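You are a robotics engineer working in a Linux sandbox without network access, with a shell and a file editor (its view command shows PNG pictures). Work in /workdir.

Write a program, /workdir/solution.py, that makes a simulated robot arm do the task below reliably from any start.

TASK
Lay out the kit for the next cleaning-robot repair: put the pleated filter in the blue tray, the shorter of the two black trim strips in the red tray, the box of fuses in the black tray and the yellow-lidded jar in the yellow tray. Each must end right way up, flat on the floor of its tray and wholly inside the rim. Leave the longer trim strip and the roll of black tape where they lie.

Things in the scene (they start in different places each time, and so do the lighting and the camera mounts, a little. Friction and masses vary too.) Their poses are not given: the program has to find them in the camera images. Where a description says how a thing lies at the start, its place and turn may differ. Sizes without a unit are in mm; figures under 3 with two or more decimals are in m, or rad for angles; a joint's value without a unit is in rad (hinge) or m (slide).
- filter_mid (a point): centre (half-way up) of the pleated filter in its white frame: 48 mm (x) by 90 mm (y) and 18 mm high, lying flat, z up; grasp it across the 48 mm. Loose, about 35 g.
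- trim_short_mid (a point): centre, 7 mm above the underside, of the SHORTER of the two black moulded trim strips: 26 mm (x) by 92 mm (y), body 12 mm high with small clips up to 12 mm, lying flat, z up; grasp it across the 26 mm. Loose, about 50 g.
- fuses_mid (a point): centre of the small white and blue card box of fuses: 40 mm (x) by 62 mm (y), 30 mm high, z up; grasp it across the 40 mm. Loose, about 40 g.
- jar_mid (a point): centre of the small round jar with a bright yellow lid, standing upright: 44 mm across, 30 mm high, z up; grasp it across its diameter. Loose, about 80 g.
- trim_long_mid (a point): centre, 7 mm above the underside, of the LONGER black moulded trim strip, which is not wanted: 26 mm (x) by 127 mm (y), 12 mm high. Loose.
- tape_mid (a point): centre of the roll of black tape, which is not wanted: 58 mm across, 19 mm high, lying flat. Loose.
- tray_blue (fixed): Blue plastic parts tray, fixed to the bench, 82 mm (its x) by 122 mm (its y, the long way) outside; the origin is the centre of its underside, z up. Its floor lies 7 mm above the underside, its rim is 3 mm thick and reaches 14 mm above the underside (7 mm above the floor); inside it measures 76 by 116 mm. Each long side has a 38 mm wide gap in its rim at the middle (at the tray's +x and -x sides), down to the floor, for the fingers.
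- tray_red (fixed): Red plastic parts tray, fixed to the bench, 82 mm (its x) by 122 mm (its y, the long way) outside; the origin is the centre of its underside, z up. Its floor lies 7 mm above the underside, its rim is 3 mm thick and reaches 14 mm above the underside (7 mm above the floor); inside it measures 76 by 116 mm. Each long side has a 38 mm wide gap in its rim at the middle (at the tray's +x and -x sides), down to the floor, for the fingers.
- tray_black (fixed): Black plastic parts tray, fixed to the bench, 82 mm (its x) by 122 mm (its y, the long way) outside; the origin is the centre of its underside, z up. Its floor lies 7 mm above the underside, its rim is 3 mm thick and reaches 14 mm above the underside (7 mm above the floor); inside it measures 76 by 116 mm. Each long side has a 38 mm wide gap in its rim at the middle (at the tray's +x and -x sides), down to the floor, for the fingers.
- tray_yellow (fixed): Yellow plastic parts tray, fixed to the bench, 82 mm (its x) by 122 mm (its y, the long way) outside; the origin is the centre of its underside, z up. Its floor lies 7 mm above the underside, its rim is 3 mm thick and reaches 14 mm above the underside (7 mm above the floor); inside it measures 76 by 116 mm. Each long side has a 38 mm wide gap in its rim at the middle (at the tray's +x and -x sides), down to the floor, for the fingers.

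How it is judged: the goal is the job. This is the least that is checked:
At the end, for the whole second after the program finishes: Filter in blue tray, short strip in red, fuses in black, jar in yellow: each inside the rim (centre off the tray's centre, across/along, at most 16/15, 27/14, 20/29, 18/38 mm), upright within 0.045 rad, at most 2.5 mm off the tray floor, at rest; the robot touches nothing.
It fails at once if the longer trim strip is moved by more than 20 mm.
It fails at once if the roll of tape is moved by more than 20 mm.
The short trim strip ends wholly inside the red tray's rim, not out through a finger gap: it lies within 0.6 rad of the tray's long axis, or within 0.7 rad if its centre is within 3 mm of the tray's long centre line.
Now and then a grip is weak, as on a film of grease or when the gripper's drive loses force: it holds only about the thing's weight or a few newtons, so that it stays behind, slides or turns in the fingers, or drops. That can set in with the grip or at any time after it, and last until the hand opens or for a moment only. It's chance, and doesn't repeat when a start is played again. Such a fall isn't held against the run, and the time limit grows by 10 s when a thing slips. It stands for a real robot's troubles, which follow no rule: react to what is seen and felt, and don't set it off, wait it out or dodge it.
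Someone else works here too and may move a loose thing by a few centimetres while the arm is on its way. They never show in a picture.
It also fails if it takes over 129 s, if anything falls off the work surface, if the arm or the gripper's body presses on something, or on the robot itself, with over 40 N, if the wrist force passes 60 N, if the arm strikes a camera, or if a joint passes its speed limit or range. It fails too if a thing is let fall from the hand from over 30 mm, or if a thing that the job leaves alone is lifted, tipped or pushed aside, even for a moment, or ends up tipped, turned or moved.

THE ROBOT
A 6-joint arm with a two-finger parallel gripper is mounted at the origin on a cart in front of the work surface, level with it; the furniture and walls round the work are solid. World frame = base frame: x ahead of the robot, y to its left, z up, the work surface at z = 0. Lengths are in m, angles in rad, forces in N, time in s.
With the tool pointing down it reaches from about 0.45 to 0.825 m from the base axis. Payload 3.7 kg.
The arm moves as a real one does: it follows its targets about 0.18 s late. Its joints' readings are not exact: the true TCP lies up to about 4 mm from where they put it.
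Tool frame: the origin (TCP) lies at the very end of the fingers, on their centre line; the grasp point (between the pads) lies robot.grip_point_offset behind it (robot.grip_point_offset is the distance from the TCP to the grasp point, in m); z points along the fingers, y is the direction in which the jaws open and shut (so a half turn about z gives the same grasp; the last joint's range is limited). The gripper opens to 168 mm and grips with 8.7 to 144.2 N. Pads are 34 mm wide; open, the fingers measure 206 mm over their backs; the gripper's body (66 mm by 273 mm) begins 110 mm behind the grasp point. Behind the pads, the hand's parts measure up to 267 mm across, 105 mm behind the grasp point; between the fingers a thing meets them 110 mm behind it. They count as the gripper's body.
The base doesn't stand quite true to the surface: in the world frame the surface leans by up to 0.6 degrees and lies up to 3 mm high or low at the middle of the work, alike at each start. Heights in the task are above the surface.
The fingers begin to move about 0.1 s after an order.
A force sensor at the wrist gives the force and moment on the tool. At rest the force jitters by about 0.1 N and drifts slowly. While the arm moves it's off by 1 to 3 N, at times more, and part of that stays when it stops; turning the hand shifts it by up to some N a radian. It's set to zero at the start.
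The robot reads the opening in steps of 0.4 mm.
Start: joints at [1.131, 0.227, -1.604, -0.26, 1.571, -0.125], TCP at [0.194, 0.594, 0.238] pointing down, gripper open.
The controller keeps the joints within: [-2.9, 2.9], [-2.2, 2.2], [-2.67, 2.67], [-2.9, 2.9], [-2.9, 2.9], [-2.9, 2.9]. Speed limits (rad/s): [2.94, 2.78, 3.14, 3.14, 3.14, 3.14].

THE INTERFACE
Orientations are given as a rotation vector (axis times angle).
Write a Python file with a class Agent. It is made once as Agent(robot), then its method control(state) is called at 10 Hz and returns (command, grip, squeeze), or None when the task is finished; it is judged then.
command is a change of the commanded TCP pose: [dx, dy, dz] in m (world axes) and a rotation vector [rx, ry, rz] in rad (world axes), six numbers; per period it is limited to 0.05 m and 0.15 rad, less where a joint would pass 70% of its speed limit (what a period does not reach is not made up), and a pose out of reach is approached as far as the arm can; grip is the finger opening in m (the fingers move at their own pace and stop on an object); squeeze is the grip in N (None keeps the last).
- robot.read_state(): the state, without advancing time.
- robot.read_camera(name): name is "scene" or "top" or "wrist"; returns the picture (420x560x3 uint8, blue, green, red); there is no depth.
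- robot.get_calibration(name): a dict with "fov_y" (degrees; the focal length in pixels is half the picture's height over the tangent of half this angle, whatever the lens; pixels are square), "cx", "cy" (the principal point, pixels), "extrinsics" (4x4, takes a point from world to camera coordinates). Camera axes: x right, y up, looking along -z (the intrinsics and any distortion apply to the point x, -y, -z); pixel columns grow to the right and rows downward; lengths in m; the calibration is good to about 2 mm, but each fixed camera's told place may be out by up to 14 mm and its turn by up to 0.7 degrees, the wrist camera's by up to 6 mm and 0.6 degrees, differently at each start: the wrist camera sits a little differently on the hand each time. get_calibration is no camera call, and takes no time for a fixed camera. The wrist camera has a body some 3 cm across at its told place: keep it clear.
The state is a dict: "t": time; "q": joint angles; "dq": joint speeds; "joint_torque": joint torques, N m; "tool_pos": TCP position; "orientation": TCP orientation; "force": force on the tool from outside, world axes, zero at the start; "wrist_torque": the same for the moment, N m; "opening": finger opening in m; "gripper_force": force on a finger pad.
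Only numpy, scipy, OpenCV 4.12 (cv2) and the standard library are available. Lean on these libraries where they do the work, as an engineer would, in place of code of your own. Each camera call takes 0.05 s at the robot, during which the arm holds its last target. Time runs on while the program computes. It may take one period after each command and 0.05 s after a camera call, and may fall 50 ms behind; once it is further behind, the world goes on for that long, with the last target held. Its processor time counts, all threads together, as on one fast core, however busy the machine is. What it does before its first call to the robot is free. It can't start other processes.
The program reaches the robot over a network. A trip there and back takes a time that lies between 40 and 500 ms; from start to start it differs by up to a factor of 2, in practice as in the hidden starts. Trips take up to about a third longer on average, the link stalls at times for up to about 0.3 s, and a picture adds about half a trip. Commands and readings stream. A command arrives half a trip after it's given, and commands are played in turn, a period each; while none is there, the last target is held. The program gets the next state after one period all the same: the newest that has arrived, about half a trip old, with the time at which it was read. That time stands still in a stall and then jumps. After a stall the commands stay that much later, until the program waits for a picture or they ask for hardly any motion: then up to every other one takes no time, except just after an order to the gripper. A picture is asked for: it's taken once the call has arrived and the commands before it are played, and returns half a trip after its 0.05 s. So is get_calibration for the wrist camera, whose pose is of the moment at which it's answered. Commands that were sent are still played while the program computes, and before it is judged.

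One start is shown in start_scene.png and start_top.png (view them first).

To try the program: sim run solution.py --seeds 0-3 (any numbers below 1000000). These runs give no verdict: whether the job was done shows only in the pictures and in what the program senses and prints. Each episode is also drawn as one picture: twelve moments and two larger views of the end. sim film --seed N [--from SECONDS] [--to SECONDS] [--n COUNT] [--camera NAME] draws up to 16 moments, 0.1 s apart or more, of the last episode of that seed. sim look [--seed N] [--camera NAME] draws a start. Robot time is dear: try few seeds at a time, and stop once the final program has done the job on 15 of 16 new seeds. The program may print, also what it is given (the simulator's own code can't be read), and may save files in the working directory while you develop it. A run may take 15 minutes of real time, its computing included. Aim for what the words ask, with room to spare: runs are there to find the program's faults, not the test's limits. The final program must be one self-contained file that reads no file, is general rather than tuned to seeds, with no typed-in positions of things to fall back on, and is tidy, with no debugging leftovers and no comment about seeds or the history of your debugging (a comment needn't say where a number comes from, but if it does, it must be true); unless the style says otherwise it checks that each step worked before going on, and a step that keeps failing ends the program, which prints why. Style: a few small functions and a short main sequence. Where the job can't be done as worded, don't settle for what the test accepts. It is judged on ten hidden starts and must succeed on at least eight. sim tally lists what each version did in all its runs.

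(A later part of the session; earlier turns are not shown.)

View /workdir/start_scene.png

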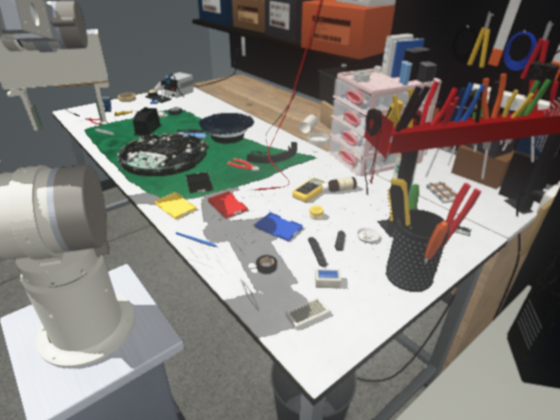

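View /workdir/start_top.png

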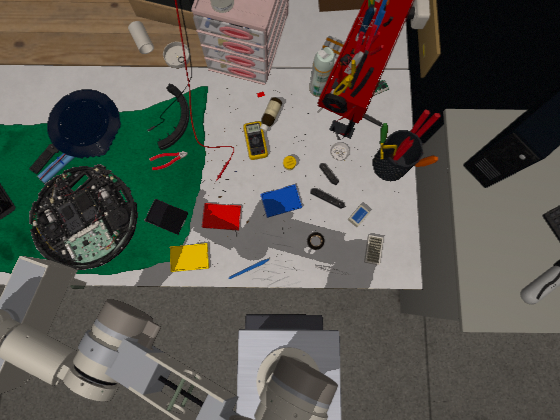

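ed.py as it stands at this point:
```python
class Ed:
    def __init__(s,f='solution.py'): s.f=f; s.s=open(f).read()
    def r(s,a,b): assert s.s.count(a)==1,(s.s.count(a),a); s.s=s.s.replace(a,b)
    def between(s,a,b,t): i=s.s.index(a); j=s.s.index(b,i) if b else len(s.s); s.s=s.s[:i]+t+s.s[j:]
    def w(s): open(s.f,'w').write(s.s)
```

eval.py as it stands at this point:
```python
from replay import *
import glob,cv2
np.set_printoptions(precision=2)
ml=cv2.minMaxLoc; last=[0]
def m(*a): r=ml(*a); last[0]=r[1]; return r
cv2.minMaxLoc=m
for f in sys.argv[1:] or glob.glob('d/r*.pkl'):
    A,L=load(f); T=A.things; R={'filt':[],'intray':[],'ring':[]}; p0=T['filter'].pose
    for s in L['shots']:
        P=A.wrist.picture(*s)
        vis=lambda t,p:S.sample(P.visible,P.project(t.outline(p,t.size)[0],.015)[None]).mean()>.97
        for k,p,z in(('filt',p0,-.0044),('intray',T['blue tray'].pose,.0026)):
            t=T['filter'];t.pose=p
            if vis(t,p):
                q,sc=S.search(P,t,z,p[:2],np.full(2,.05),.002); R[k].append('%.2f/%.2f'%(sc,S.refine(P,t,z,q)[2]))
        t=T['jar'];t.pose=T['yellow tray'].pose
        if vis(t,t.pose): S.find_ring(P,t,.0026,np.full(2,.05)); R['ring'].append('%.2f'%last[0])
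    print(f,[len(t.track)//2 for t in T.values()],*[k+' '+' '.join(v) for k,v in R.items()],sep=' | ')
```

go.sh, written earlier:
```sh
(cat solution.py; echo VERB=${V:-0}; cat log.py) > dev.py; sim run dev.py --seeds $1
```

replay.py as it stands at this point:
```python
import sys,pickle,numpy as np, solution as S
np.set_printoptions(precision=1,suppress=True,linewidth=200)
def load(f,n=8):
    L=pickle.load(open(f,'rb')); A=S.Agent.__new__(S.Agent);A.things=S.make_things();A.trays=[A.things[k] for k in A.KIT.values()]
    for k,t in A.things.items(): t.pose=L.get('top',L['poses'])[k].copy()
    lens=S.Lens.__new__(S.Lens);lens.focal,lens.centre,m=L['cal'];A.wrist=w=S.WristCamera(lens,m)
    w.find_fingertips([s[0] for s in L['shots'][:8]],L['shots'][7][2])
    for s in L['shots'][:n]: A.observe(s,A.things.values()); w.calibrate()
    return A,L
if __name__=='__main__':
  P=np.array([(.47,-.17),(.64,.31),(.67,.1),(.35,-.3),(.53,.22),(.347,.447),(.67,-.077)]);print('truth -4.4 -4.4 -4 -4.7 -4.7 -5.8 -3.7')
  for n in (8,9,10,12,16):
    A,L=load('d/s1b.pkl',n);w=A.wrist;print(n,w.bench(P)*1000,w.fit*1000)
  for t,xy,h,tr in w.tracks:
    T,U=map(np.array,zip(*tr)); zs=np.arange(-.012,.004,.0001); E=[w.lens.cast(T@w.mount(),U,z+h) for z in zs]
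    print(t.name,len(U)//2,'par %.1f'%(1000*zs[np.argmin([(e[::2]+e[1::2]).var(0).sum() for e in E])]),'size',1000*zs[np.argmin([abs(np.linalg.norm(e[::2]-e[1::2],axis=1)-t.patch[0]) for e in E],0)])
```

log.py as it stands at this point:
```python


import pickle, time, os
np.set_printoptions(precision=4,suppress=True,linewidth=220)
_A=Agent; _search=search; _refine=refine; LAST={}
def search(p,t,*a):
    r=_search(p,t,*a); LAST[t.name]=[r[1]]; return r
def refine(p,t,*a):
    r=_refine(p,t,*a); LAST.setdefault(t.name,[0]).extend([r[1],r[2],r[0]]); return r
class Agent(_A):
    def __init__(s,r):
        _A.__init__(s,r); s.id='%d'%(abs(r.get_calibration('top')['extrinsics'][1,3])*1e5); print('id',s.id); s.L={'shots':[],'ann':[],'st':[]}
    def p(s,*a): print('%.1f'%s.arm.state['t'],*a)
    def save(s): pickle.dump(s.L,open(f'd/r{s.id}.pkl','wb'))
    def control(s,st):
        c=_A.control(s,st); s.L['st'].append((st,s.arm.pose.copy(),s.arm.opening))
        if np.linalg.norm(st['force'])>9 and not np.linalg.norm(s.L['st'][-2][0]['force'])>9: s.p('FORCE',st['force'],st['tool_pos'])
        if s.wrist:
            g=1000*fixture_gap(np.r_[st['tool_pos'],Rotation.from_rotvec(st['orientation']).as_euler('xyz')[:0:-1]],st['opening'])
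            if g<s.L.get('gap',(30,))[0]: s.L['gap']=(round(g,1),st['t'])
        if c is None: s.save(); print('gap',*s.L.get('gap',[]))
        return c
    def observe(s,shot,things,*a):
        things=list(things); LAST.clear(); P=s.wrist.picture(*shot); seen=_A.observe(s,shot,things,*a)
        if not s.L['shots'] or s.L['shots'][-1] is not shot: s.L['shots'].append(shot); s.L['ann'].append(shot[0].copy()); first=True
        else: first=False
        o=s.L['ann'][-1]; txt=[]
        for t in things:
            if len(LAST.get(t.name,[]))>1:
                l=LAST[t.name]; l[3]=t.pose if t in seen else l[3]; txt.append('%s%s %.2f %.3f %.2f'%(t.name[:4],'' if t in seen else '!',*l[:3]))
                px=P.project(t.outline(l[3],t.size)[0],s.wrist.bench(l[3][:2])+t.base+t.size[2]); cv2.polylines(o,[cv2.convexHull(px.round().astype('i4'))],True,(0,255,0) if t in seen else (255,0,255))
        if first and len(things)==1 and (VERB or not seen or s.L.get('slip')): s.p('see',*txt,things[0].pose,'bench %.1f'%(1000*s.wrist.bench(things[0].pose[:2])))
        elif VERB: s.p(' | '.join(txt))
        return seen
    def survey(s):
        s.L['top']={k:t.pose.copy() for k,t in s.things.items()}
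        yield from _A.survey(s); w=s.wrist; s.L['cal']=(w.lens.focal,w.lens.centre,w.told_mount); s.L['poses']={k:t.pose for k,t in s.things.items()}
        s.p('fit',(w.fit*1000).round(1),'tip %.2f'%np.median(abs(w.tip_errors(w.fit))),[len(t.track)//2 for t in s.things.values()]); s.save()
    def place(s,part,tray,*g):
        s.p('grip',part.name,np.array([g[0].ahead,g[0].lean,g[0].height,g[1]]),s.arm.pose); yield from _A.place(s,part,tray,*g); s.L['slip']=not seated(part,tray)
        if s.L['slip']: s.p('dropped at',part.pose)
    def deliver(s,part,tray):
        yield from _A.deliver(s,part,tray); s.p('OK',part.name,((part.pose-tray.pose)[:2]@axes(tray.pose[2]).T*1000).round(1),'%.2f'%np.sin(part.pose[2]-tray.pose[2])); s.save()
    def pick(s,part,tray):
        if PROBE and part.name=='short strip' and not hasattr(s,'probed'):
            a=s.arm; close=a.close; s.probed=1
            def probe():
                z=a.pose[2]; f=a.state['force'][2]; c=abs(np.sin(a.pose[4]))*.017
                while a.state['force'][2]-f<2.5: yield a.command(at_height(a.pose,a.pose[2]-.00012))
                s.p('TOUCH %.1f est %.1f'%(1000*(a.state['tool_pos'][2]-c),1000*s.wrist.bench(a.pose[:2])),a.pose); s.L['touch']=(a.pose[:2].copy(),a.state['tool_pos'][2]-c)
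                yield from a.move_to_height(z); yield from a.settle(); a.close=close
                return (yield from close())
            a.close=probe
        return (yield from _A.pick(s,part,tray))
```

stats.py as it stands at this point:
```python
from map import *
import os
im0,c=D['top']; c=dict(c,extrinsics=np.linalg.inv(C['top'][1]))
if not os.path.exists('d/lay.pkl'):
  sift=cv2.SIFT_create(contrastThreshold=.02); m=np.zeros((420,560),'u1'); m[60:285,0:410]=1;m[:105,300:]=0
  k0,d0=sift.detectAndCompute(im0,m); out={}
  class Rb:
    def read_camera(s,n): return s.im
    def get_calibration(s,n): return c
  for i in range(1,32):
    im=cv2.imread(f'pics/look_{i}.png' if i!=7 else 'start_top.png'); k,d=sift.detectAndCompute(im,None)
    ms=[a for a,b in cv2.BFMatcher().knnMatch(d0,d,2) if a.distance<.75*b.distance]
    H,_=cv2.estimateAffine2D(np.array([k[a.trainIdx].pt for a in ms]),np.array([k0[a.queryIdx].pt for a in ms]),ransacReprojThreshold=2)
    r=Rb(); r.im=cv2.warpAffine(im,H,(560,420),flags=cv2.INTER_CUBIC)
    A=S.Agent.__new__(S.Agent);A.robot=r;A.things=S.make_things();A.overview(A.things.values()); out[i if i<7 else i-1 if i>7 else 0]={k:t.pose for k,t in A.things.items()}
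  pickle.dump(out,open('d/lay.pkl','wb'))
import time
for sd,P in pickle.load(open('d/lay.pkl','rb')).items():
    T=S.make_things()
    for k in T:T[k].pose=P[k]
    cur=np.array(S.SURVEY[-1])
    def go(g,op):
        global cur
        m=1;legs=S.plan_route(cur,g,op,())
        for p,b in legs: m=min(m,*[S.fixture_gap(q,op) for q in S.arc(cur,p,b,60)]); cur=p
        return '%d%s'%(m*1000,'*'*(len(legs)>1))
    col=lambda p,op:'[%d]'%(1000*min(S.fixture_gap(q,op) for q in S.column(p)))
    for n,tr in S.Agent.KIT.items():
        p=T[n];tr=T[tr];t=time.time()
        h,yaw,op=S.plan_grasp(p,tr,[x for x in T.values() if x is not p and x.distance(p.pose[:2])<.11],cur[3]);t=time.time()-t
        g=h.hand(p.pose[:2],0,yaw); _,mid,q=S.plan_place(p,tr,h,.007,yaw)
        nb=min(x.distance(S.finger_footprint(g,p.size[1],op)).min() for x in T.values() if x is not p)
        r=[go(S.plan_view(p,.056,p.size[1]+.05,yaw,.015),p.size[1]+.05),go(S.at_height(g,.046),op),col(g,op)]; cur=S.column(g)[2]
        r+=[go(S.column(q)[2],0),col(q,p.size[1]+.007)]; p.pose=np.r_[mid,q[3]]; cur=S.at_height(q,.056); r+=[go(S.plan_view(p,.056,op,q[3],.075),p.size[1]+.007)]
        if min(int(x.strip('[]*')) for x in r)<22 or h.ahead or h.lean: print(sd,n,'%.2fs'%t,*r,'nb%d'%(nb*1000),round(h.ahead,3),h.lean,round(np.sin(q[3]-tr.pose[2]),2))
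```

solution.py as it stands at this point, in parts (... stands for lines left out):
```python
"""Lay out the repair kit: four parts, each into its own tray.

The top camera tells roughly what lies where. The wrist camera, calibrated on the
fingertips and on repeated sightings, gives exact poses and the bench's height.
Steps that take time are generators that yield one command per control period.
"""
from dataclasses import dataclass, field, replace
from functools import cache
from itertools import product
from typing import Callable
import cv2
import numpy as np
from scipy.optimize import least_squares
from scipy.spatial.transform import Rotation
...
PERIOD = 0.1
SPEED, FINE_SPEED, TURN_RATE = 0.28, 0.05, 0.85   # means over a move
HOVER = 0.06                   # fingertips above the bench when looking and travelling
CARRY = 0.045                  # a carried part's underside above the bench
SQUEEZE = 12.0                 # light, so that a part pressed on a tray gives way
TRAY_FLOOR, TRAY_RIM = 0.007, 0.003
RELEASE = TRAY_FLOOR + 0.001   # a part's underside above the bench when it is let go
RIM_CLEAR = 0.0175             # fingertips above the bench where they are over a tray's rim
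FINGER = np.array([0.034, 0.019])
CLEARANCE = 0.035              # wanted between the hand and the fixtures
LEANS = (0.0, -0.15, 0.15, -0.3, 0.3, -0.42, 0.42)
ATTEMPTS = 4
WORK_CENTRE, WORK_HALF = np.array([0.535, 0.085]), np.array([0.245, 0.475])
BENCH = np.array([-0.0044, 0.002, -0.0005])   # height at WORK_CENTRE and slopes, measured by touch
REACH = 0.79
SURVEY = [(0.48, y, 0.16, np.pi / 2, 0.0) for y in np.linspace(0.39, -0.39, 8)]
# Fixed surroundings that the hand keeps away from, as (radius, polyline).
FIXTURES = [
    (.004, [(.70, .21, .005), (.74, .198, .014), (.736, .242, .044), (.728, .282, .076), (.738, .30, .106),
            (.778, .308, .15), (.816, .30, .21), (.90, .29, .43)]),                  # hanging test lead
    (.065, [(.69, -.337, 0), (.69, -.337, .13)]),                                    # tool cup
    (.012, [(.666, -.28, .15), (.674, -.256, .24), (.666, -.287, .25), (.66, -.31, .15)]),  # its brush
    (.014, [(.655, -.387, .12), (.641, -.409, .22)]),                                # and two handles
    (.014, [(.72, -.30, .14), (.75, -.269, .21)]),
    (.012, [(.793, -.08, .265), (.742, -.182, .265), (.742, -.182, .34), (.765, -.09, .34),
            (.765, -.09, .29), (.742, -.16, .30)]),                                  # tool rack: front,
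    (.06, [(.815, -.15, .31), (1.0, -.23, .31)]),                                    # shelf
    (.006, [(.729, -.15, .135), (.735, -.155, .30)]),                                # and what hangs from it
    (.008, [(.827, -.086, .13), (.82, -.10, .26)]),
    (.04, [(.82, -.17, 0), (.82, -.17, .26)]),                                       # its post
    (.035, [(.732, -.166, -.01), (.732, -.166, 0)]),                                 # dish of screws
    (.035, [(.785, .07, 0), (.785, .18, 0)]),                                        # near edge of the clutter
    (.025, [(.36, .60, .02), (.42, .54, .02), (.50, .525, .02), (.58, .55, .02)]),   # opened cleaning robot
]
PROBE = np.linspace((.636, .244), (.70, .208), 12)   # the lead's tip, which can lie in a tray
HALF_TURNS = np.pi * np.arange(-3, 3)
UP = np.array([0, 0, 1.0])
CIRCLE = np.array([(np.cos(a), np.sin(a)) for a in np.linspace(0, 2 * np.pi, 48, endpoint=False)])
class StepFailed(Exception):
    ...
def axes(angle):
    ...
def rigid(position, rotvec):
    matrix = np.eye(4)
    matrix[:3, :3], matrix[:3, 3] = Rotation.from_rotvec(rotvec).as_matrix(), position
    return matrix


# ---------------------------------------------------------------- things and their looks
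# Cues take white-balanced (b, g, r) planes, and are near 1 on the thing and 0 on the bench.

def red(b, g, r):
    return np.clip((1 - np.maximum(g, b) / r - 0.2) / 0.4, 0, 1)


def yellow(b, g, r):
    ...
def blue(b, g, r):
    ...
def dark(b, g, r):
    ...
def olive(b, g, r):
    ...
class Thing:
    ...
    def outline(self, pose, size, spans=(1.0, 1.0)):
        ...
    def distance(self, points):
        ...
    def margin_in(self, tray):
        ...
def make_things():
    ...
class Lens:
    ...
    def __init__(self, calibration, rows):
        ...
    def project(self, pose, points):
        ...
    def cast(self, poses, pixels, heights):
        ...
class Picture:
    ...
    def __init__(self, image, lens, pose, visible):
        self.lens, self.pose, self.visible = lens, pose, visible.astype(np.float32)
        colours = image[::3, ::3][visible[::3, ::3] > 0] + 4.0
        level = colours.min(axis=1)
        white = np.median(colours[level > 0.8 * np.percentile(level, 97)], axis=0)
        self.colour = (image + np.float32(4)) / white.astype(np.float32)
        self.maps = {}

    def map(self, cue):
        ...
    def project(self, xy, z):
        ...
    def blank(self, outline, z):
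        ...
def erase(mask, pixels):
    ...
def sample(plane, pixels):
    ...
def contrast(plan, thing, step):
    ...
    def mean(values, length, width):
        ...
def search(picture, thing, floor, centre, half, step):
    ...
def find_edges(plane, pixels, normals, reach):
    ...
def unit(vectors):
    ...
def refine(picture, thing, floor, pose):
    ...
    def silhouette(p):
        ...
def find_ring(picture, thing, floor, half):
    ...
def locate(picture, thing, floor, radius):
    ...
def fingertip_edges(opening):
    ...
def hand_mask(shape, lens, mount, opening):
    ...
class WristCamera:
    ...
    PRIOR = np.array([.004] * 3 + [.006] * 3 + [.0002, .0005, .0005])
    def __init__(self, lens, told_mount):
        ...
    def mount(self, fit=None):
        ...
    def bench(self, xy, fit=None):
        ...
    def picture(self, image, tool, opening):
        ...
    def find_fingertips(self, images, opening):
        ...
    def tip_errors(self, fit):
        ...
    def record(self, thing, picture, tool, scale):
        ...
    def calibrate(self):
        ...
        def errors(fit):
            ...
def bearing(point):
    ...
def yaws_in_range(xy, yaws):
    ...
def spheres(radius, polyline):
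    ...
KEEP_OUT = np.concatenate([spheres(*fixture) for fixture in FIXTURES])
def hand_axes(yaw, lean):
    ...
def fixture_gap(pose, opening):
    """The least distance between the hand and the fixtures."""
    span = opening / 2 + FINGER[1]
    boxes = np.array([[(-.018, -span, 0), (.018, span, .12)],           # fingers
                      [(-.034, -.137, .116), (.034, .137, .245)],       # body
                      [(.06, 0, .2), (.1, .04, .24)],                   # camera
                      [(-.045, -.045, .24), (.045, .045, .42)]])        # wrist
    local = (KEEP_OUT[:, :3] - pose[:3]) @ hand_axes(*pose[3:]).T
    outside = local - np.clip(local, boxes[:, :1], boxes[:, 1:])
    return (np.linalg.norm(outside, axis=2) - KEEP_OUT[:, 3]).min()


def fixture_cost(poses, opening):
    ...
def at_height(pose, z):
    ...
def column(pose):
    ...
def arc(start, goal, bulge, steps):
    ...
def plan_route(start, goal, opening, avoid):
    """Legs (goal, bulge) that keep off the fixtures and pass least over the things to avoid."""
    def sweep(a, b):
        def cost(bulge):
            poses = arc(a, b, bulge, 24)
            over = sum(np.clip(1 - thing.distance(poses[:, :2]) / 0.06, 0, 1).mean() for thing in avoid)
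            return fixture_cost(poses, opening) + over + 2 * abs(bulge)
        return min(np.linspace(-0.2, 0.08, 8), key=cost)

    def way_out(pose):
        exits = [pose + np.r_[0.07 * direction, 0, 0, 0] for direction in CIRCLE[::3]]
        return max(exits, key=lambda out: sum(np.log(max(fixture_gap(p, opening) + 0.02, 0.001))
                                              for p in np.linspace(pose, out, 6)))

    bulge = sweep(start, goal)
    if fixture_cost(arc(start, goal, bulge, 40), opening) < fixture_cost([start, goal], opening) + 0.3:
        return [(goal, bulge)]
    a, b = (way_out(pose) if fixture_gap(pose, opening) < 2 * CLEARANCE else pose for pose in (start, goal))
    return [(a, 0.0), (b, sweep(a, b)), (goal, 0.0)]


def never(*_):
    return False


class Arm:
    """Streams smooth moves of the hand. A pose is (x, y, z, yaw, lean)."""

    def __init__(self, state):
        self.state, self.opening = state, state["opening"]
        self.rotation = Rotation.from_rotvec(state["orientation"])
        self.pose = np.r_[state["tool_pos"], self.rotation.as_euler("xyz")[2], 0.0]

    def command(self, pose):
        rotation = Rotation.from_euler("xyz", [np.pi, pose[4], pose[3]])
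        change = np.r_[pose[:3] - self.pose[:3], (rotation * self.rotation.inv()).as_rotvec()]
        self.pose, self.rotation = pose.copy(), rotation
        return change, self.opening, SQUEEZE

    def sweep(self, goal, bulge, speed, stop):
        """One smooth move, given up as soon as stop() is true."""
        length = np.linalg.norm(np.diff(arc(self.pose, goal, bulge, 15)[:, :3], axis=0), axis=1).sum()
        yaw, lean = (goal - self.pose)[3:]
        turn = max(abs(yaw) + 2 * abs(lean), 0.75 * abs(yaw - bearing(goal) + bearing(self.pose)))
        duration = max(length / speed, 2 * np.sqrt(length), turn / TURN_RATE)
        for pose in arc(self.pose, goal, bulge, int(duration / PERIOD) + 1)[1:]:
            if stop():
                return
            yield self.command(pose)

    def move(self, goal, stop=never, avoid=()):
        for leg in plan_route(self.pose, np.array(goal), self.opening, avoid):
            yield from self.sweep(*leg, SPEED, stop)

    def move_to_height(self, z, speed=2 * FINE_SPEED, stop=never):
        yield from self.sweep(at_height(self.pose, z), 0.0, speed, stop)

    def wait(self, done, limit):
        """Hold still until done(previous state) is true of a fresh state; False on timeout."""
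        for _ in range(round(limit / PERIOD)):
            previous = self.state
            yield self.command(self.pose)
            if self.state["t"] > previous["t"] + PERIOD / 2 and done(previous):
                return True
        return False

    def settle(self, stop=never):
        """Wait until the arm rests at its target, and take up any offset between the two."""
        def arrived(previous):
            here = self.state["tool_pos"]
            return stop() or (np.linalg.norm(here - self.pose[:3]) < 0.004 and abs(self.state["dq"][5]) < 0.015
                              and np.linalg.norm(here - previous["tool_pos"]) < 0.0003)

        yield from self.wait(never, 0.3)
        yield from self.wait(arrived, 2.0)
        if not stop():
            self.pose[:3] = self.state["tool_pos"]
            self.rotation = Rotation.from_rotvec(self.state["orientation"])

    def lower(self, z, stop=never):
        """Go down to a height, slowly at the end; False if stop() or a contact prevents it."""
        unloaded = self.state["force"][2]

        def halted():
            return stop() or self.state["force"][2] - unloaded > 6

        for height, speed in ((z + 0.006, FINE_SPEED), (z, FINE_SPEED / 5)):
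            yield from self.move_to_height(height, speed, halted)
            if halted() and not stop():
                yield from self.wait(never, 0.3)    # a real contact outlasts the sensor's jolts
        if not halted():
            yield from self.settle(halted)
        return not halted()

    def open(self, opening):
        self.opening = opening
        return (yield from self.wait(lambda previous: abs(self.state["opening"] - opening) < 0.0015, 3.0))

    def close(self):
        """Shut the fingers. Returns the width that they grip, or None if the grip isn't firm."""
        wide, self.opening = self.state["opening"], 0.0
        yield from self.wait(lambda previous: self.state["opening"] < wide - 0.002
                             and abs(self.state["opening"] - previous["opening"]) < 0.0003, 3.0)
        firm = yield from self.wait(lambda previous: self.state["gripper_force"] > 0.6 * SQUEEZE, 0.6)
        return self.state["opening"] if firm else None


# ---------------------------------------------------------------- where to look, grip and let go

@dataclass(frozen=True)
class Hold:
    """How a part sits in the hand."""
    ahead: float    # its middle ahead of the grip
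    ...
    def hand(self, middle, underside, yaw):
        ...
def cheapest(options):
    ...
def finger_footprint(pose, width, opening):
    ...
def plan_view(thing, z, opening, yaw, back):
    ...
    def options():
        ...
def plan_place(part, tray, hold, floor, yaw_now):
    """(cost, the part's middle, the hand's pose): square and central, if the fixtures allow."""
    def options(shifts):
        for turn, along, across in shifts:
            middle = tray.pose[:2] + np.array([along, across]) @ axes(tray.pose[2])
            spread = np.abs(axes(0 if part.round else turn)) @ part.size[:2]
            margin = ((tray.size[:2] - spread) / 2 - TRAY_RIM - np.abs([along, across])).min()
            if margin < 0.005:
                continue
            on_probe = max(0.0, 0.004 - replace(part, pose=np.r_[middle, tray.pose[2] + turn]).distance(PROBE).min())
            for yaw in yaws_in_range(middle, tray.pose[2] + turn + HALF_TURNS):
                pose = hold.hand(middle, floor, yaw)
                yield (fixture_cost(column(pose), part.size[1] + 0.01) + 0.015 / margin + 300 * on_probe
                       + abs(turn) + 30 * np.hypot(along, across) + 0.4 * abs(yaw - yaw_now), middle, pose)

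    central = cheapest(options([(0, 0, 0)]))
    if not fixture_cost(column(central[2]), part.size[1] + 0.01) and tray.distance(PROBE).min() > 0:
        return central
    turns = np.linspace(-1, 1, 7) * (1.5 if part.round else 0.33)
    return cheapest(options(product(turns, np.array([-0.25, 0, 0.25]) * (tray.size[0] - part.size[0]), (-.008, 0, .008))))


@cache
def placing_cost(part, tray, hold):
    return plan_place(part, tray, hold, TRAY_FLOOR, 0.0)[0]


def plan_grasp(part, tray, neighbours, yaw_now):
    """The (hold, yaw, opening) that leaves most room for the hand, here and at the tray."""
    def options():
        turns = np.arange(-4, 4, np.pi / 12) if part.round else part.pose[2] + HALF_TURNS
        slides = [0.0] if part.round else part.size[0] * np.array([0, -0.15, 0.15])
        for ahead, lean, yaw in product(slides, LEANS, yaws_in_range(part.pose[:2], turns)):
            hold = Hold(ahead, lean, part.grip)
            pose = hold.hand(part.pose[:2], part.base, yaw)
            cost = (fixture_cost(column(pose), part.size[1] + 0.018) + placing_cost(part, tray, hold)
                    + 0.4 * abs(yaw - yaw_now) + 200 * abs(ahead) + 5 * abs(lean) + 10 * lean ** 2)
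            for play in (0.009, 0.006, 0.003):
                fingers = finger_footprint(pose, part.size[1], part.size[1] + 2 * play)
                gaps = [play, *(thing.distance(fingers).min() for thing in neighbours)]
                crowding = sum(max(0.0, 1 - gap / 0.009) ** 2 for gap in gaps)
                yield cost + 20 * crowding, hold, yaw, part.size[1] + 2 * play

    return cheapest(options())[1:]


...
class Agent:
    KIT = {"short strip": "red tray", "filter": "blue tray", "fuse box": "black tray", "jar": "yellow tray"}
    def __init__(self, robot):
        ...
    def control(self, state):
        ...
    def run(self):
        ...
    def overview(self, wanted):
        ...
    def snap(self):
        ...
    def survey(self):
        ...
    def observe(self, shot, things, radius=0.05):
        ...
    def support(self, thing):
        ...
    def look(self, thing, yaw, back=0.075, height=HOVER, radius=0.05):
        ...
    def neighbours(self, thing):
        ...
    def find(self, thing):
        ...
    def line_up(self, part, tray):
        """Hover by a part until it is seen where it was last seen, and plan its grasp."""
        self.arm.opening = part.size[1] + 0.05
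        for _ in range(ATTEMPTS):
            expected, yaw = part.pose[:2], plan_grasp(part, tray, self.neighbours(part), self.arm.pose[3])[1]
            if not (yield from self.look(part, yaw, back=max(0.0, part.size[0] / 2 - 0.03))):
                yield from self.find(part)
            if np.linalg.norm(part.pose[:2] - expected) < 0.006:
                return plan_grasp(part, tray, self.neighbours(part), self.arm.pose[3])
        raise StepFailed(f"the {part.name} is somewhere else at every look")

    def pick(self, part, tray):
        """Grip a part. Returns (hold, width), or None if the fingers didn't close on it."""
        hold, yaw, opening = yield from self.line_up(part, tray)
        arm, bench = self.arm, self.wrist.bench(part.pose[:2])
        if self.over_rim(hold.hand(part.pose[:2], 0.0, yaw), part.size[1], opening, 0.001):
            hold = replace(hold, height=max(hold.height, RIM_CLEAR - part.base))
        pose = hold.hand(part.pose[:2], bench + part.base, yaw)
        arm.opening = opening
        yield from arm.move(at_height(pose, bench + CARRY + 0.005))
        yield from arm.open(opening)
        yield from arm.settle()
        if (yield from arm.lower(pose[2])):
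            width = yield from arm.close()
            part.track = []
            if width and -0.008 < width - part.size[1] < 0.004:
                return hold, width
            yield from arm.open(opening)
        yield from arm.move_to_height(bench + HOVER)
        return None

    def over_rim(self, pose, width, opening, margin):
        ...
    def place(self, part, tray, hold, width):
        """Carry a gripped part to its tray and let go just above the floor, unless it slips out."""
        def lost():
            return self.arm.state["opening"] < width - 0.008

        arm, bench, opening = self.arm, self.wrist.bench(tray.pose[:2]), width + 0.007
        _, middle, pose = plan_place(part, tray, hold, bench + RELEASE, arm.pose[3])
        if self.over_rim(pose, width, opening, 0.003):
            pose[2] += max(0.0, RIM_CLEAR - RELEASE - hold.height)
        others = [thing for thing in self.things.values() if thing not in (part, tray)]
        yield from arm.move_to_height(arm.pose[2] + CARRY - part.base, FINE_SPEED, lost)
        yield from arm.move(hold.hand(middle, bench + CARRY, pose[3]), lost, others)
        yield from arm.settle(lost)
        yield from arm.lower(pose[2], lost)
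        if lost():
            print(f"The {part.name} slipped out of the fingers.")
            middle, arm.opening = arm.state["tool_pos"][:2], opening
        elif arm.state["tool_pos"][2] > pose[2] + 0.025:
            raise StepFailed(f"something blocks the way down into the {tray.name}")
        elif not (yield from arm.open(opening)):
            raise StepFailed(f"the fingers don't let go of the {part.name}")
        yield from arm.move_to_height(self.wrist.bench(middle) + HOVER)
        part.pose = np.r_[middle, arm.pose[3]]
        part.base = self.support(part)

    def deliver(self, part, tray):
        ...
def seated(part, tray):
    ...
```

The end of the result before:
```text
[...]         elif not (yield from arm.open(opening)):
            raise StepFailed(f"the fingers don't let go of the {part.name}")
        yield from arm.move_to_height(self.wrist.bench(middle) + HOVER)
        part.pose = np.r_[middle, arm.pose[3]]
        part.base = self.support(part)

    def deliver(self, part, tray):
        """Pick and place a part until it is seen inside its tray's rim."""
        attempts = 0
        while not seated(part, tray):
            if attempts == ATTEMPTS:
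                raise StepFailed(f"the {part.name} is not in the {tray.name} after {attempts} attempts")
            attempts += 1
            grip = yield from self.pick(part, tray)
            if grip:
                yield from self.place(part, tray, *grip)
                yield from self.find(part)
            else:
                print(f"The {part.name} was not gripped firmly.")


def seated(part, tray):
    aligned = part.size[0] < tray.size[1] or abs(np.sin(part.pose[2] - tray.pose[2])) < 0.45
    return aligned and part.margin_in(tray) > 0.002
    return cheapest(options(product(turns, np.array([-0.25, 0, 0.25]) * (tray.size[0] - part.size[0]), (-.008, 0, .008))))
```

```bash
cd /workdir; python3 - <<'E'
from ed import Ed
e=Ed()
e.r("level = colours.min(axis=1)\n","level = colours.min(axis=1) ** 2 / colours.max(axis=1)      # high where bright and colourless\n")
e.r("    return cheapest(options(product(turns, np.array([-0.25, 0, 0.25]) * (tray.size[0] - part.size[0]), (-.008, 0, .008))))","    alongs = np.array([-0.25, 0, 0.25]) * (tray.size[0] - part.size[0])\n    return cheapest(options(product(turns, alongs, (-0.008, 0, 0.008))))")
e.r("gives exact poses and the bench's height.","gives exact poses and checks each placement.")
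e.r("and are near 1 on the thing and 0 on the bench","and are high on the thing and near 0 on the bench")
e.r("FINGER = np.array([0.034, 0.019])","FINGER = np.array([0.034, 0.019])   # width, thickness")
e.r("REACH = 0.79","REACH = 0.79                   # things are sought up to this far from the base")
e.r("if the fingers didn't close on it.","if the fingers didn't close firmly on it.")
e.w()
E
sed -i "s/L.get('top',L\['poses'\])\[k\]/L.get('top',L['poses'])[k if k in L['poses'] else 'fuses']/" replay.py; python3 eval.py | cut -c1-220; sim run solution.py --seeds 100-107
```

```text
d/r53229.pkl | [1, 2, 2, 2, 1, 3, 2, 2, 2, 3] | filt 1.19/1.00 1.13/1.00 1.27/1.00 | intray 0.11/0.48 0.05/0.48 1.47/1.00 1.43/1.00 | ring 0.25 0.08 0.12 0.66 0.58
d/r52860.pkl | [2, 1, 1, 1, 2, 2, 1, 2, 2, 2] | filt 1.33/1.00 1.48/1.00 1.41/0.96 | intray 0.03/0.48 1.62/0.94 1.28/1.00 1.68/1.00 | ring 0.20 0.12 0.09 0.18 0.08 0.06 0.10 0.56 0.59
d/r53637.pkl | [1, 1, 1, 2, 1, 2, 2, 2, 2, 0] | filt 1.24/0.98 1.14/1.00 1.26/0.98 | intray 0.03/0.40 1.36/0.96 1.33/1.00 | ring 0.14 0.64
d/r53686.pkl | [1, 2, 2, 1, 2, 2, 2, 2, 3, 0] | filt 0.81/1.00 0.76/1.00 | intray 0.04/0.27 0.04/0.21 0.05/0.27 | ring 0.12 0.12 0.11 0.09 0.09 0.12
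d/r5.pkl | [2, 1, 2, 2, 2, 3, 1, 2, 1, 2] | filt 1.07/1.00 1.28/0.98 1.31/1.00 | intray 0.03/0.48 0.04/0.44 1.33/1.00 1.41/1.00 | ring 0.09 0.13 0.61
d/r53263.pkl | [1, 2, 1, 2, 1, 2, 1, 1, 3, 2] | filt 1.02/1.00 1.28/1.00 1.15/1.00 1.32/1.00 -0.00/0.00 | intray 0.03/0.48 0.03/0.27 0.03/0.29 0.03/0.31 1.43/1.00 1.36/0.98 1.44/1.00 1.11/1.00 | ring 0.25 0.13 0.17 0.64 
d/r54081.pkl | [1, 2, 2, 2, 3, 2, 2, 2, 2, 2] | filt 1.14/0.96 1.22/0.98 1.27/1.00 | intray 0.03/0.23 0.03/0.25 1.34/1.00 1.05/1.00 1.40/1.00 | ring 0.14 0.14 0.15 0.12 0.64 0.61
d/r54062.pkl | [1, 1, 1, 2, 2, 2, 2, 2, 3, 1] | filt 1.05/1.00 1.56/1.00 1.38/0.96 1.31/1.00 1.25/1.00 | intray 0.01/0.48 0.04/0.40 0.05/0.23 2.01/1.00 1.93/0.98 | ring 0.07 0.07 0.11 0.62 0.51
d/r54151.pkl | [2, 2, 1, 1, 2, 3, 2, 3, 1, 2] | filt 1.06/1.00 1.11/1.00 | intray 0.03/0.40 | ring 0.20 0.14 0.10
d/r53917.pkl | [2, 2, 2, 2, 2, 1, 2, 3, 2, 2] | filt 1.45/1.00 1.24/1.00 1.36/1.00 | intray 0.04/0.42 0.13/0.40 2.12/1.00 2.07/1.00 | ring 0.15 0.12 0.20 0.63 0.64
d/r55248.pkl | [2, 2, 1, 2, 2, 2, 2, 2, 2, 2] | filt 1.06/1.00 1.06/1.00 1.15/0.94 | intray 0.03/0.33 0.01/0.33 0.02/0.27 1.19/0.98 | ring 0.13 0.21 0.14 0.19 0.16 0.18 0.12 0.16
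d/r51333.pkl | [1, 2, 2, 1, 2, 3, 1, 2, 3, 2] | filt 1.20/1.00 1.17/0.98 1.29/0.98 1.30/1.00 | intray 0.04/0.17 0.04/0.54 0.67/1.00 0.48/1.00 1.42/1.00 | ring 0.15 0.08 0.10 0.07 0.09 0.11
d/r52518.pkl | [2, 2, 2, 1, 2, 2, 2, 3, 1, 2] | filt 0.67/1.00 0.67/1.00 0.90/0.98 | intray 0.01/0.40 0.01/0.15 0.63/1.00 1.12/0.98 0.48/1.00 | ring 0.30 0.25 0.11 0.15 0.68 0.58
d/r55283.pkl | [1, 2, 2, 0, 2, 3, 2, 2, 1, 1] | filt 0.70/1.00 0.85/1.00 0.89/1.00 0.87/1.00 -0.00/0.02 | intray 0.12/0.57 0.05/0.27 0.05/0.33 0.28/1.00 0.48/1.00 0.21/0.98 | ring 0.22 0.10 0.09 0.67 0.30
d/r52949.pkl | [2, 1, 2, 2, 3, 2, 2, 2, 2, 3] | filt 0.97/0.96 1.19/1.00 1.12/0.96 1.34/0.96 0.00/0.04 | intray 0.06/0.33 0.04/0.40 1.31/1.00 1.31/1.00 | ring 0.22 0.14 0.13 0.23 0.13 0.66 0.58 0.59
seed 100: ran (87.43 s, 3.62 s of it while the program computed)
  peaks (forces smoothed over 0.04 s; joint_speed as a share of its limit): {'wrist_N': 3.04, 'joint_speed': 0.55}
  printed:
    The kit is laid out.
seed 101: ran (83.02 s, 3.29 s of it while the program computed)
  peaks (forces smoothed over 0.04 s; joint_speed as a share of its limit): {'wrist_N': 7.16, 'joint_speed': 0.54}
  printed:
    The kit is laid out.
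seed 102: ran (81.13 s, 3.48 s of it while the program computed)
  peaks (forces smoothed over 0.04 s; joint_speed as a share of its limit): {'wrist_N': 4.91, 'joint_speed': 0.54}; upsets: ['filter was moved 26 mm at 24.7 s']
  printed:
    The kit is laid out.
seed 103: ran (98.01 s, 4.31 s of it while the program computed)
  peaks (forces smoothed over 0.04 s; joint_speed as a share of its limit): {'wrist_N': 5.05, 'joint_speed': 0.58}; upsets: ['filter was moved 18 mm at 9.3 s']
  printed:
    The kit is laid out.
seed 104: stopped at 36.85 s: the arm or the gripper's body pressed on something with over 40 N (gripper body/arm wrist3 on tool_rack_c4) (36.85 s, 2.88 s of it while the program computed)
  peaks (forces smoothed over 0.04 s; joint_speed as a share of its limit): {'wrist_N': 95.62, 'joint_speed': 0.4}
seed 105: ran (80.74 s, 3.51 s of it while the program computed)
  peaks (forces smoothed over 0.04 s; joint_speed as a share of its limit): {'wrist_N': 6.43, 'joint_speed': 0.54}; upsets: ['filter was moved 29 mm at 8.8 s']
  printed:
    The kit is laid out.
seed 106: ran (85.64 s, 3.92 s of it while the program computed)
  peaks (forces smoothed over 0.04 s; joint_speed as a share of its limit): {'wrist_N': 3.8, 'joint_speed': 0.55}
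  printed:
    The short strip was not gripped firmly.
    The kit is laid out.
seed 107: ran (75.39 s, 3.92 s of it while the program computed)
  peaks (forces smoothed over 0.04 s; joint_speed as a share of its limit): {'wrist_N': 6.01, 'joint_speed': 0.52}
  printed:
    The kit is laid out.
seed 100 drawn, picture: /workdir/pics/film_31_100.png
seed 101 drawn, picture: /workdir/pics/film_31_101.png
seed 102 drawn, picture: /workdir/pics/film_31_102.png
seed 103 drawn, picture: /workdir/pics/film_31_103.png
seed 104 drawn, picture: /workdir/pics/film_31_104.png
seed 105 drawn, picture: /workdir/pics/film_31_105.png
seed 106 drawn, picture: /workdir/pics/film_31_106.png
seed 107 drawn, picture: /workdir/pics/film_31_107.png
8 run
```

```bash
cd /workdir; python3 - <<'E'
from ed import Ed
l=Ed('log.py')
l.r("            if g<s.L.get(","            if VERB==2 and g<30: s.p('G %.0f'%g,st['tool_pos'],Rotation.from_rotvec(st['orientation']).as_euler('xyz')[:0:-1],s.arm.pose,st['force'].round(1),st['wrist_torque'].round(2))\n            if g<s.L.get(")
l.r("        elif VERB: s.p","        elif VERB==1: s.p"); l.r("        return seen\n","        if VERB==2: s.save()\n        return seen\n");l.w()
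E
V=2 sh go.sh 104
```

View /workdir/pics/film_31_104.png

```text
seed 104: stopped at 37.28 s: the arm or the gripper's body pressed on something with over 40 N (gripper body/arm wrist3 on tool_rack_c4) (37.28 s, 3.02 s of it while the program computed)
  peaks (forces smoothed over 0.04 s; joint_speed as a share of its limit): {'wrist_N': 102.88, 'joint_speed': 0.4}
  printed:
    id 51845
    14.9 fit [ 1.5  4.7  0.1 -6.   2.4 -0.1 -0.  -0.   0.1] tip 0.15 [1, 2, 2, 2, 3, 1, 2, 2, 3, 2]
    19.0 see shor 0.56 1.003 1.00 [ 0.4757 -0.0277  1.7065] bench -4.5
    23.1 grip short strip [0.     0.     0.0045 0.0217] [ 0.4756 -0.0273  0.0001  1.7065  0.    ]
    26.5 G 30 [0.6998 0.0491 0.0286] [1.8449 0.    ] [0.6997 0.0488 0.0183 1.8448 0.    ] [-0.9  0.9 -1.7] [0.01 0.02 0.02]
    26.6 G 28 [0.6992 0.0491 0.0231] [ 1.8449 -0.0004] [0.6997 0.0488 0.0171 1.8448 0.    ] [ 0.8 -0.2 -0.9] [0.01 0.01 0.01]
    26.7 G 27 [0.6991 0.0491 0.0199] [ 1.8449 -0.0005] [0.6997 0.0488 0.0157 1.8448 0.    ] [-0.3  0.  -0.9] [ 0.02  0.01 -0.01]
    26.8 G 26 [0.6995 0.0491 0.0191] [ 1.8449 -0.0001] [0.6997 0.0488 0.0145 1.8448 0.    ] [-0.  -0.  -0.5] [0.02 0.01 0.01]
    26.9 G 26 [0.7001 0.0491 0.0191] [1.8449 0.0005] [0.6997 0.0488 0.0137 1.8448 0.    ] [-0.2  0.   0. ] [ 0.03  0.   -0.01]
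    27.0 G 25 [0.7002 0.0491 0.0182] [1.8451 0.0006] [0.6997 0.0488 0.0134 1.8448 0.    ] [ 0.1 -0.  -0.6] [0.03 0.01 0.  ]
    27.1 G 25 [0.6999 0.0491 0.0166] [1.8452 0.0005] [0.6997 0.0488 0.0134 1.8448 0.    ] [ 0.2  0.8 -0.4] [ 0.03 -0.    0.01]
    27.1 G 25 [0.6998 0.0491 0.0152] [1.8452 0.0003] [0.6997 0.0488 0.0134 1.8448 0.    ] [-0.   0.6 -0.5] [0.01 0.   0.  ]
    27.3 G 25 [0.6996 0.0491 0.0138] [1.8453 0.0002] [0.6997 0.0488 0.0134 1.8448 0.    ] [-0.6  0.8 -0.2] [ 0.01  0.01 -0.  ]
    27.4 G 24 [0.6996 0.0491 0.0133] [1.8453 0.0002] [0.6997 0.0488 0.0134 1.8448 0.    ] [-0.1  0.4 -0.5] [ 0.02 -0.01 -0.  ]
    27.5 G 24 [0.6997 0.0491 0.0132] [1.8453 0.0002] [0.6997 0.0491 0.0132 1.8448 0.    ] [ 0.1  0.4 -0.2] [ 0.02 -0.    0.01]
    27.6 G 24 [0.6998 0.0491 0.0132] [1.8453 0.0003] [0.6997 0.0491 0.0132 1.8448 0.    ] [-0.1  0.1 -0.3] [ 0.01  0.02 -0.  ]
    27.6 G 24 [0.6998 0.0491 0.0132] [1.8453 0.0003] [0.6997 0.0491 0.0132 1.8448 0.    ] [ 0.1  0.2 -0.5] [0.02 0.01 0.  ]
    27.8 G 24 [0.6998 0.0491 0.0133] [1.8453 0.0004] [0.6997 0.0491 0.0132 1.8448 0.    ] [ 0.2  0.4 -0.5] [ 0.02  0.01 -0.01]
    27.9 G 21 [0.6998 0.0491 0.0133] [1.8453 0.0004] [0.6997 0.0491 0.0173 1.8448 0.    ] [0.3 0.1 0.1] [0.01 0.01 0.  ]
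    28.0 G 21 [0.6998 0.0491 0.0132] [1.8453 0.0004] [0.6997 0.0491 0.0279 1.8448 0.    ] [0.1 0.1 0.3] [0.02 0.01 0.01]
    28.1 G 21 [0.6998 0.0491 0.0132] [1.8453 0.0004] [0.6997 0.0491 0.0411 1.8448 0.    ] [0.  0.1 0. ] [ 0.01  0.   -0.  ]
    28.2 G 21 [0.6998 0.0491 0.0132] [1.8453 0.0004] [0.6997 0.0491 0.0518 1.8448 0.    ] [ 0.2  0.1 -0.1] [ 0.01 -0.02 -0.  ]
    28.3 G 22 [0.6985 0.0491 0.0144] [ 1.8453 -0.0007] [0.6997 0.0491 0.0559 1.8448 0.    ] [ 0.3 -0.1 -1.3] [0.03 0.01 0.  ]
    28.4 G 25 [0.6976 0.0492 0.0203] [ 1.8453 -0.0014] [0.6984 0.0489 0.0559 1.8341 0.    ] [ 0.5  0.5 -1.3] [ 0.01  0.05 -0.  ]
    28.5 G 29 [0.6988 0.0491 0.033 ] [ 1.8453 -0.0003] [0.6944 0.0482 0.0559 1.8022 0.    ] [-0.1  1.2 -0.4] [0.01 0.01 0.01]
    30.9 see shor 0.82 1.004 1.00 [0.702  0.0491 1.8346] bench -4.1
    30.9 OK short strip [-0.4  5.7] 0.10
    33.6 see filt 0.92 1.002 1.00 [ 0.5803 -0.2384  1.0516] bench -4.2
    36.5 G 28 [ 0.4906 -0.2097  0.0471] [0.9564 0.3559] [ 0.5226 -0.2087  0.0458  1.0516  0.42  ] [ 0.9  0.3 -0.1] [ 0.82 -0.59  0.01]
    36.6 G 22 [ 0.5017 -0.2083  0.0463] [0.9964 0.3825] [ 0.5345 -0.2136  0.0458  1.0516  0.42  ] [ 0.6 -0.4  0.5] [ 0.91 -0.61  0.02]
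    36.7 G 17 [ 0.5091 -0.2076  0.0457] [1.0217 0.3996] [ 0.5507 -0.2203  0.0458  1.0516  0.42  ] [ 0.5  0.7 -1.8] [ 0.95 -0.62  0.02]
    36.8 G 15 [ 0.514  -0.2072  0.0455] [1.0383 0.4108] [ 0.5668 -0.227   0.0458  1.0516  0.42  ] [ 0.6 -0.2 -0.3] [ 1.   -0.62  0.02]
    36.9 G 13 [ 0.5173 -0.2074  0.0457] [1.0465 0.4166] [ 0.5787 -0.2319  0.0458  1.0516  0.42  ] [ 0.  -0.   0.3] [ 1.05 -0.53 -0.03]
    37.0 G 9 [ 0.5221 -0.2092  0.0465] [1.0488 0.4186] [ 0.583  -0.2337  0.0458  1.0516  0.42  ] [-1.1  0.6  0.2] [ 1.01 -0.41 -0.07]
    37.1 G -1 [ 0.5332 -0.2131  0.0474] [1.0502 0.4193] [ 0.583  -0.2337  0.0458  1.0516  0.42  ] [-1.7  0.9  0.9] [ 1.04 -0.44 -0.06]
    37.2 G -6 [ 0.5446 -0.2176  0.0473] [1.0508 0.4196] [ 0.583  -0.2337  0.0458  1.0516  0.42  ] [ 0.  -0.3  0.1] [ 1.02 -0.49 -0.02]
seed 104 drawn, picture: /workdir/pics/film_32_104.png
1 run
```

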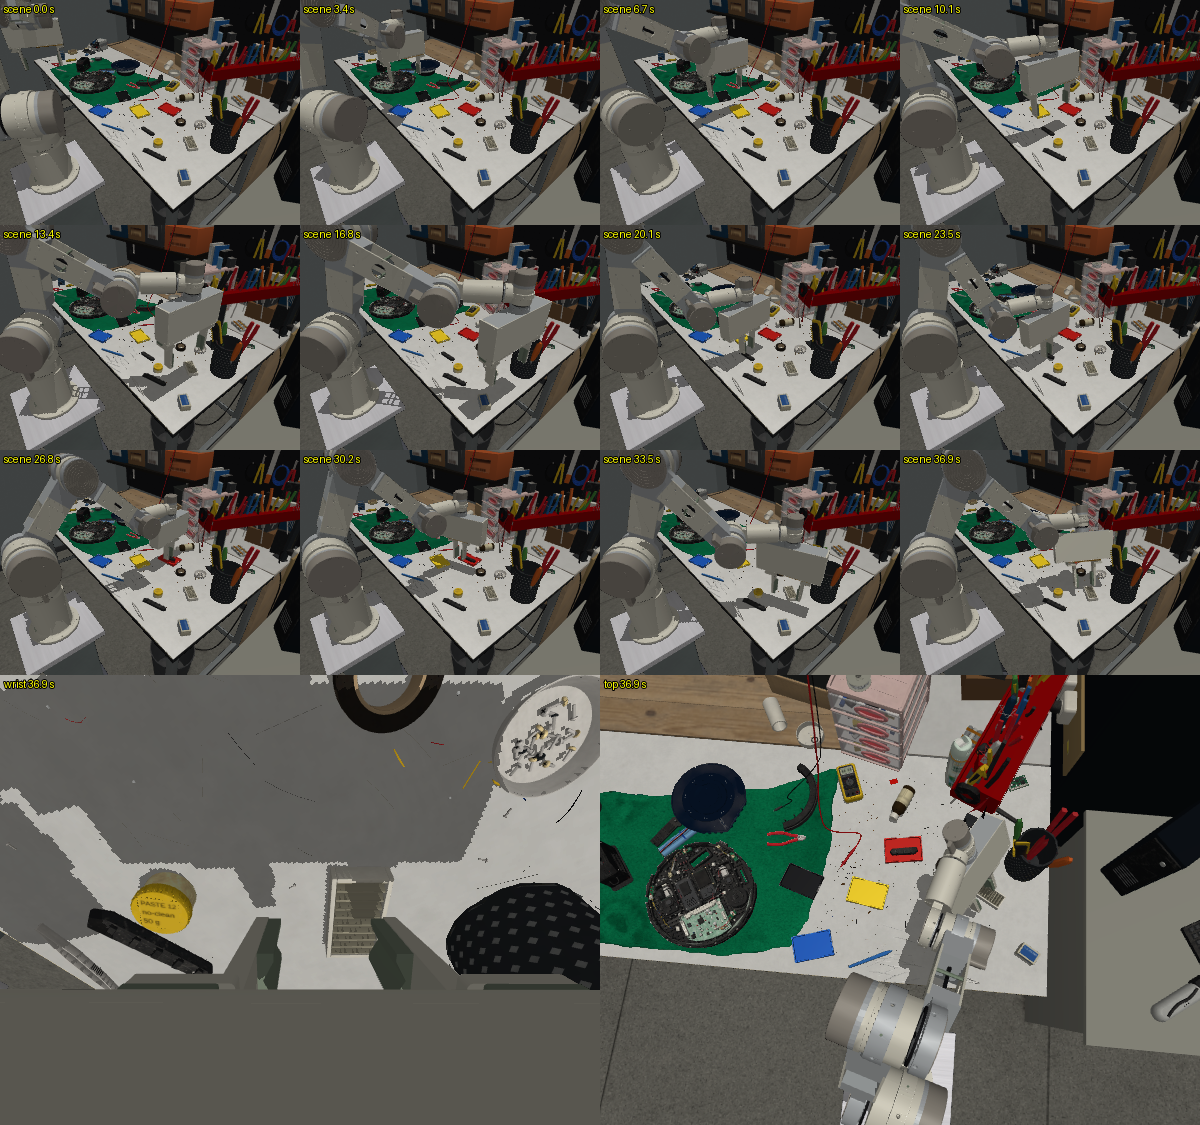

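```bash
cd /workdir; python3 - <<'E'
from ed import Ed
e=Ed()
e.r('''    outside = local - np.clip(local, boxes[:, :1], boxes[:, 1:])
    return (np.linalg.norm(outside, axis=2) - KEEP_OUT[:, 3]).min()''','''    beyond = np.maximum(boxes[:, :1] - local, local - boxes[:, 1:])
    return (np.linalg.norm(beyond.clip(0), axis=2) + beyond.max(axis=2).clip(max=0) - KEEP_OUT[:, 3]).min()''')
e.r("between the hand and the fixtures.\"\"\"","between the hand and the fixtures, negative if they overlap.\"\"\"")
e.r('''    ahead: float    # its middle''','''    turn: float     # 0 if gripped by its flanks, a quarter turn if by its ends
    width: float    # between the pads
    ahead: float    # its middle''')
e.r("tray.pose[2] + turn + HALF_TURNS","tray.pose[2] + turn + hold.turn + HALF_TURNS")
e.r("column(pose), part.size[1] + 0.01)","column(pose), hold.width + 0.01)")
e.r("column(central[2]), part.size[1] + 0.01)","column(central[2]), hold.width + 0.01)")
e.between("def plan_grasp","# ------",'''def holds(part):
    """The ways to hold a part. Its ends serve only where its flanks can't be reached."""
    slides = [0.0] if part.round else part.size[0] * np.array([0, -0.15, 0.15])
    yield from (Hold(0.0, part.size[1], ahead, lean, part.grip) for ahead, lean in product(slides, LEANS))
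    if not part.round:
        yield from (Hold(np.pi / 2, part.size[0], 0.0, lean, part.grip) for lean in LEANS)


def plan_grasp(part, tray, neighbours, yaw_now):
    """The (hold, yaw, opening) that leaves most room for the hand, here and at the tray."""
    def options(hold):
        turns = np.arange(-4, 4, np.pi / 12) if part.round else part.pose[2] + hold.turn + HALF_TURNS
        awkward = 6 * hold.turn + 200 * abs(hold.ahead) + 5 * abs(hold.lean) + 10 * hold.lean ** 2
        for yaw in yaws_in_range(part.pose[:2], turns):
            pose = hold.hand(part.pose[:2], part.base, yaw)
            cost = (awkward + fixture_cost(column(pose), hold.width + 0.018) + placing_cost(part, tray, hold)
                    + 0.4 * abs(yaw - yaw_now))
            for play in (0.009, 0.006, 0.003):
                fingers = finger_footprint(pose, hold.width, hold.width + 2 * play)
                gaps = [play, *(thing.distance(fingers).min() for thing in neighbours)]
                crowding = sum(max(0.0, 1 - gap / 0.009) ** 2 for gap in gaps)
                yield cost + 20 * crowding, hold, yaw, hold.width + 2 * play

    return cheapest(option for hold in holds(part) for option in options(hold))[1:]


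''')
e.r('''        self.arm.opening = part.size[1] + 0.05
        for _ in range(ATTEMPTS):
            expected, yaw = part.pose[:2], plan_grasp(part, tray, self.neighbours(part), self.arm.pose[3])[1]
''','''        for _ in range(ATTEMPTS):
            hold, yaw, _ = plan_grasp(part, tray, self.neighbours(part), self.arm.pose[3])
            expected, self.arm.opening = part.pose[:2], hold.width + 0.05
''')
e.r("yaw), part.size[1], opening, 0.001)","yaw), hold.width, opening, 0.001)")
e.r("width - part.size[1] < 0.004","width - hold.width < 0.004")
e.r("np.r_[middle, arm.pose[3]]","np.r_[middle, arm.pose[3] - hold.turn]")
e.r('''    bulge = sweep(start, goal)
''','''    if fixture_gap(goal, opening) < -0.002:
        raise StepFailed("the fixtures leave the hand no room where it has to go")
    bulge = sweep(start, goal)
''')
e.w()
l=Ed('log.py');l.r("[g[0].ahead,","[g[0].turn,g[0].ahead,");l.w()
t=Ed('stats.py')
t.s=t.s.replace("p.size[1]","h.width").replace("round(h.ahead,3)","'END'*(h.turn>0),round(h.ahead,3)").replace("<22 or h.ahead or h.lean","<14 or h.turn");t.w()
E
python3 stats.py
cat > mc.py <<'E'
import numpy as np,solution as S,pickle,sys
from multiprocessing import Pool
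np.set_printoptions(precision=3,suppress=True)
LAY=list(pickle.load(open('d/lay.pkl','rb')).values())
PP=[L[k] for L in LAY for k in('jar','fuses','filter','short strip')];TP=[L[k] for L in LAY for k in L if 'tray' in k]
def one(i):
    r=np.random.default_rng(i);T=S.make_things();n=list(S.Agent.KIT)[i%4];p=T[n];tr=T['red tray']
    p.pose=np.r_[PP[r.integers(len(PP))][:2]+r.normal(0,.012,2),r.uniform(0,np.pi)];tr.pose=np.r_[TP[r.integers(len(TP))][:2]+r.normal(0,.01,2),np.pi/2+r.uniform(-.4,.4)];p0=p.pose
    cur=np.array(S.SURVEY[-1]) if i%4==0 else np.array([.5,.25,.056,r.choice([-1.5,1.5]),0])
    def go(g,op):
        nonlocal cur
        m=1
        try: legs=S.plan_route(cur,g,op,())
        except S.StepFailed: cur=g;return -99
        for q,b in legs: m=min(m,*[S.fixture_gap(x,op) for x in S.arc(cur,q,b,80)]); cur=q
        return round(m*1000)
    col=lambda p,op:round(1000*min(S.fixture_gap(q,op) for q in S.column(p)+[S.at_height(p,.056)]))
    h,yaw,op=S.plan_grasp(p,tr,[],cur[3]);g=h.hand(p.pose[:2],-.004,yaw); _,mid,q=S.plan_place(p,tr,h,.004,yaw)
    o=[go(S.plan_view(p,.056,h.width+.05,yaw,.015),h.width+.05),go(S.at_height(g,.046),op),col(g,op)]; cur=S.column(g)[2]
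    o+=[go(h.hand(mid,.041,q[3]),h.width),col(q,h.width+.007)]; p.pose=np.r_[mid,q[3]]; cur=S.at_height(q,.056); o+=[go(S.plan_view(p,.056,op,q[3],.075),h.width+.007)]
    return n,p0,tr.pose,o,h.turn>0,h.lean
R=Pool(4).map(one,range(1200))
for r in R:
    if min(r[3])<7: print(*r)
print('end',[np.mean([r[4] for r in R[i::4]]) for i in range(4)])
E
OMP_NUM_THREADS=1 python3 mc.py
```

```text
jar [ 0.671 -0.238  1.587] [0.461 0.203 1.465] [19, -99, -12, -8, 133, 141] False -0.3
filter [ 0.636 -0.234  1.132] [0.504 0.116 1.729] [44, 4, 3, 6, 181, 188] True -0.42
fuse box [ 0.651 -0.212  0.938] [0.572 0.387 1.855] [49, 19, 2, 23, 75, 78] True -0.42
fuse box [ 0.642 -0.234  0.011] [0.522 0.327 1.761] [38, 0, -1, 9, 112, 87] False -0.42
short strip [ 0.639 -0.143  0.461] [0.624 0.067 1.597] [33, 28, 5, 27, 34, 34] True 0.3
fuse box [ 0.656 -0.213  0.949] [0.536 0.094 1.346] [46, 14, -1, 19, 144, 153] True -0.42
fuse box [ 0.64  -0.212  1.603] [0.69  0.11  1.466] [32, -99, -10, -11, 28, 48] False 0.0
short strip [ 0.626 -0.229  1.659] [0.624 0.311 1.6  ] [41, -99, -15, -16, 15, 27] False 0.0
short strip [ 0.649 -0.142  0.193] [0.517 0.137 1.387] [34, 2, 0, 3, 143, 143] False -0.42
short strip [ 0.663 -0.134  0.113] [0.536 0.062 1.201] [32, 0, -1, -1, 116, 117] False -0.42
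fuse box [ 0.663 -0.136  1.795] [0.361 0.43  1.656] [38, 21, 4, 16, 57, 70] False 0.42
end [np.float64(0.08), np.float64(0.07), np.float64(0.056666666666666664), np.float64(0.0)]
Traceback (most recent call last):
  File "/workdir/stats.py", line 1, in <module>
    from map import *
  File "/workdir/map.py", line 8, in <module>
    p=L['poses'][k]; q,sc=S.search(P,t,-.005,p[:2],np.full(2,.06),.002); q,_,f=S.refine(P,t,-.005,q); z=np.mean(t.patch[2:])
      ~~~~~~~~~~^^^
KeyError: 'fuse box'
```

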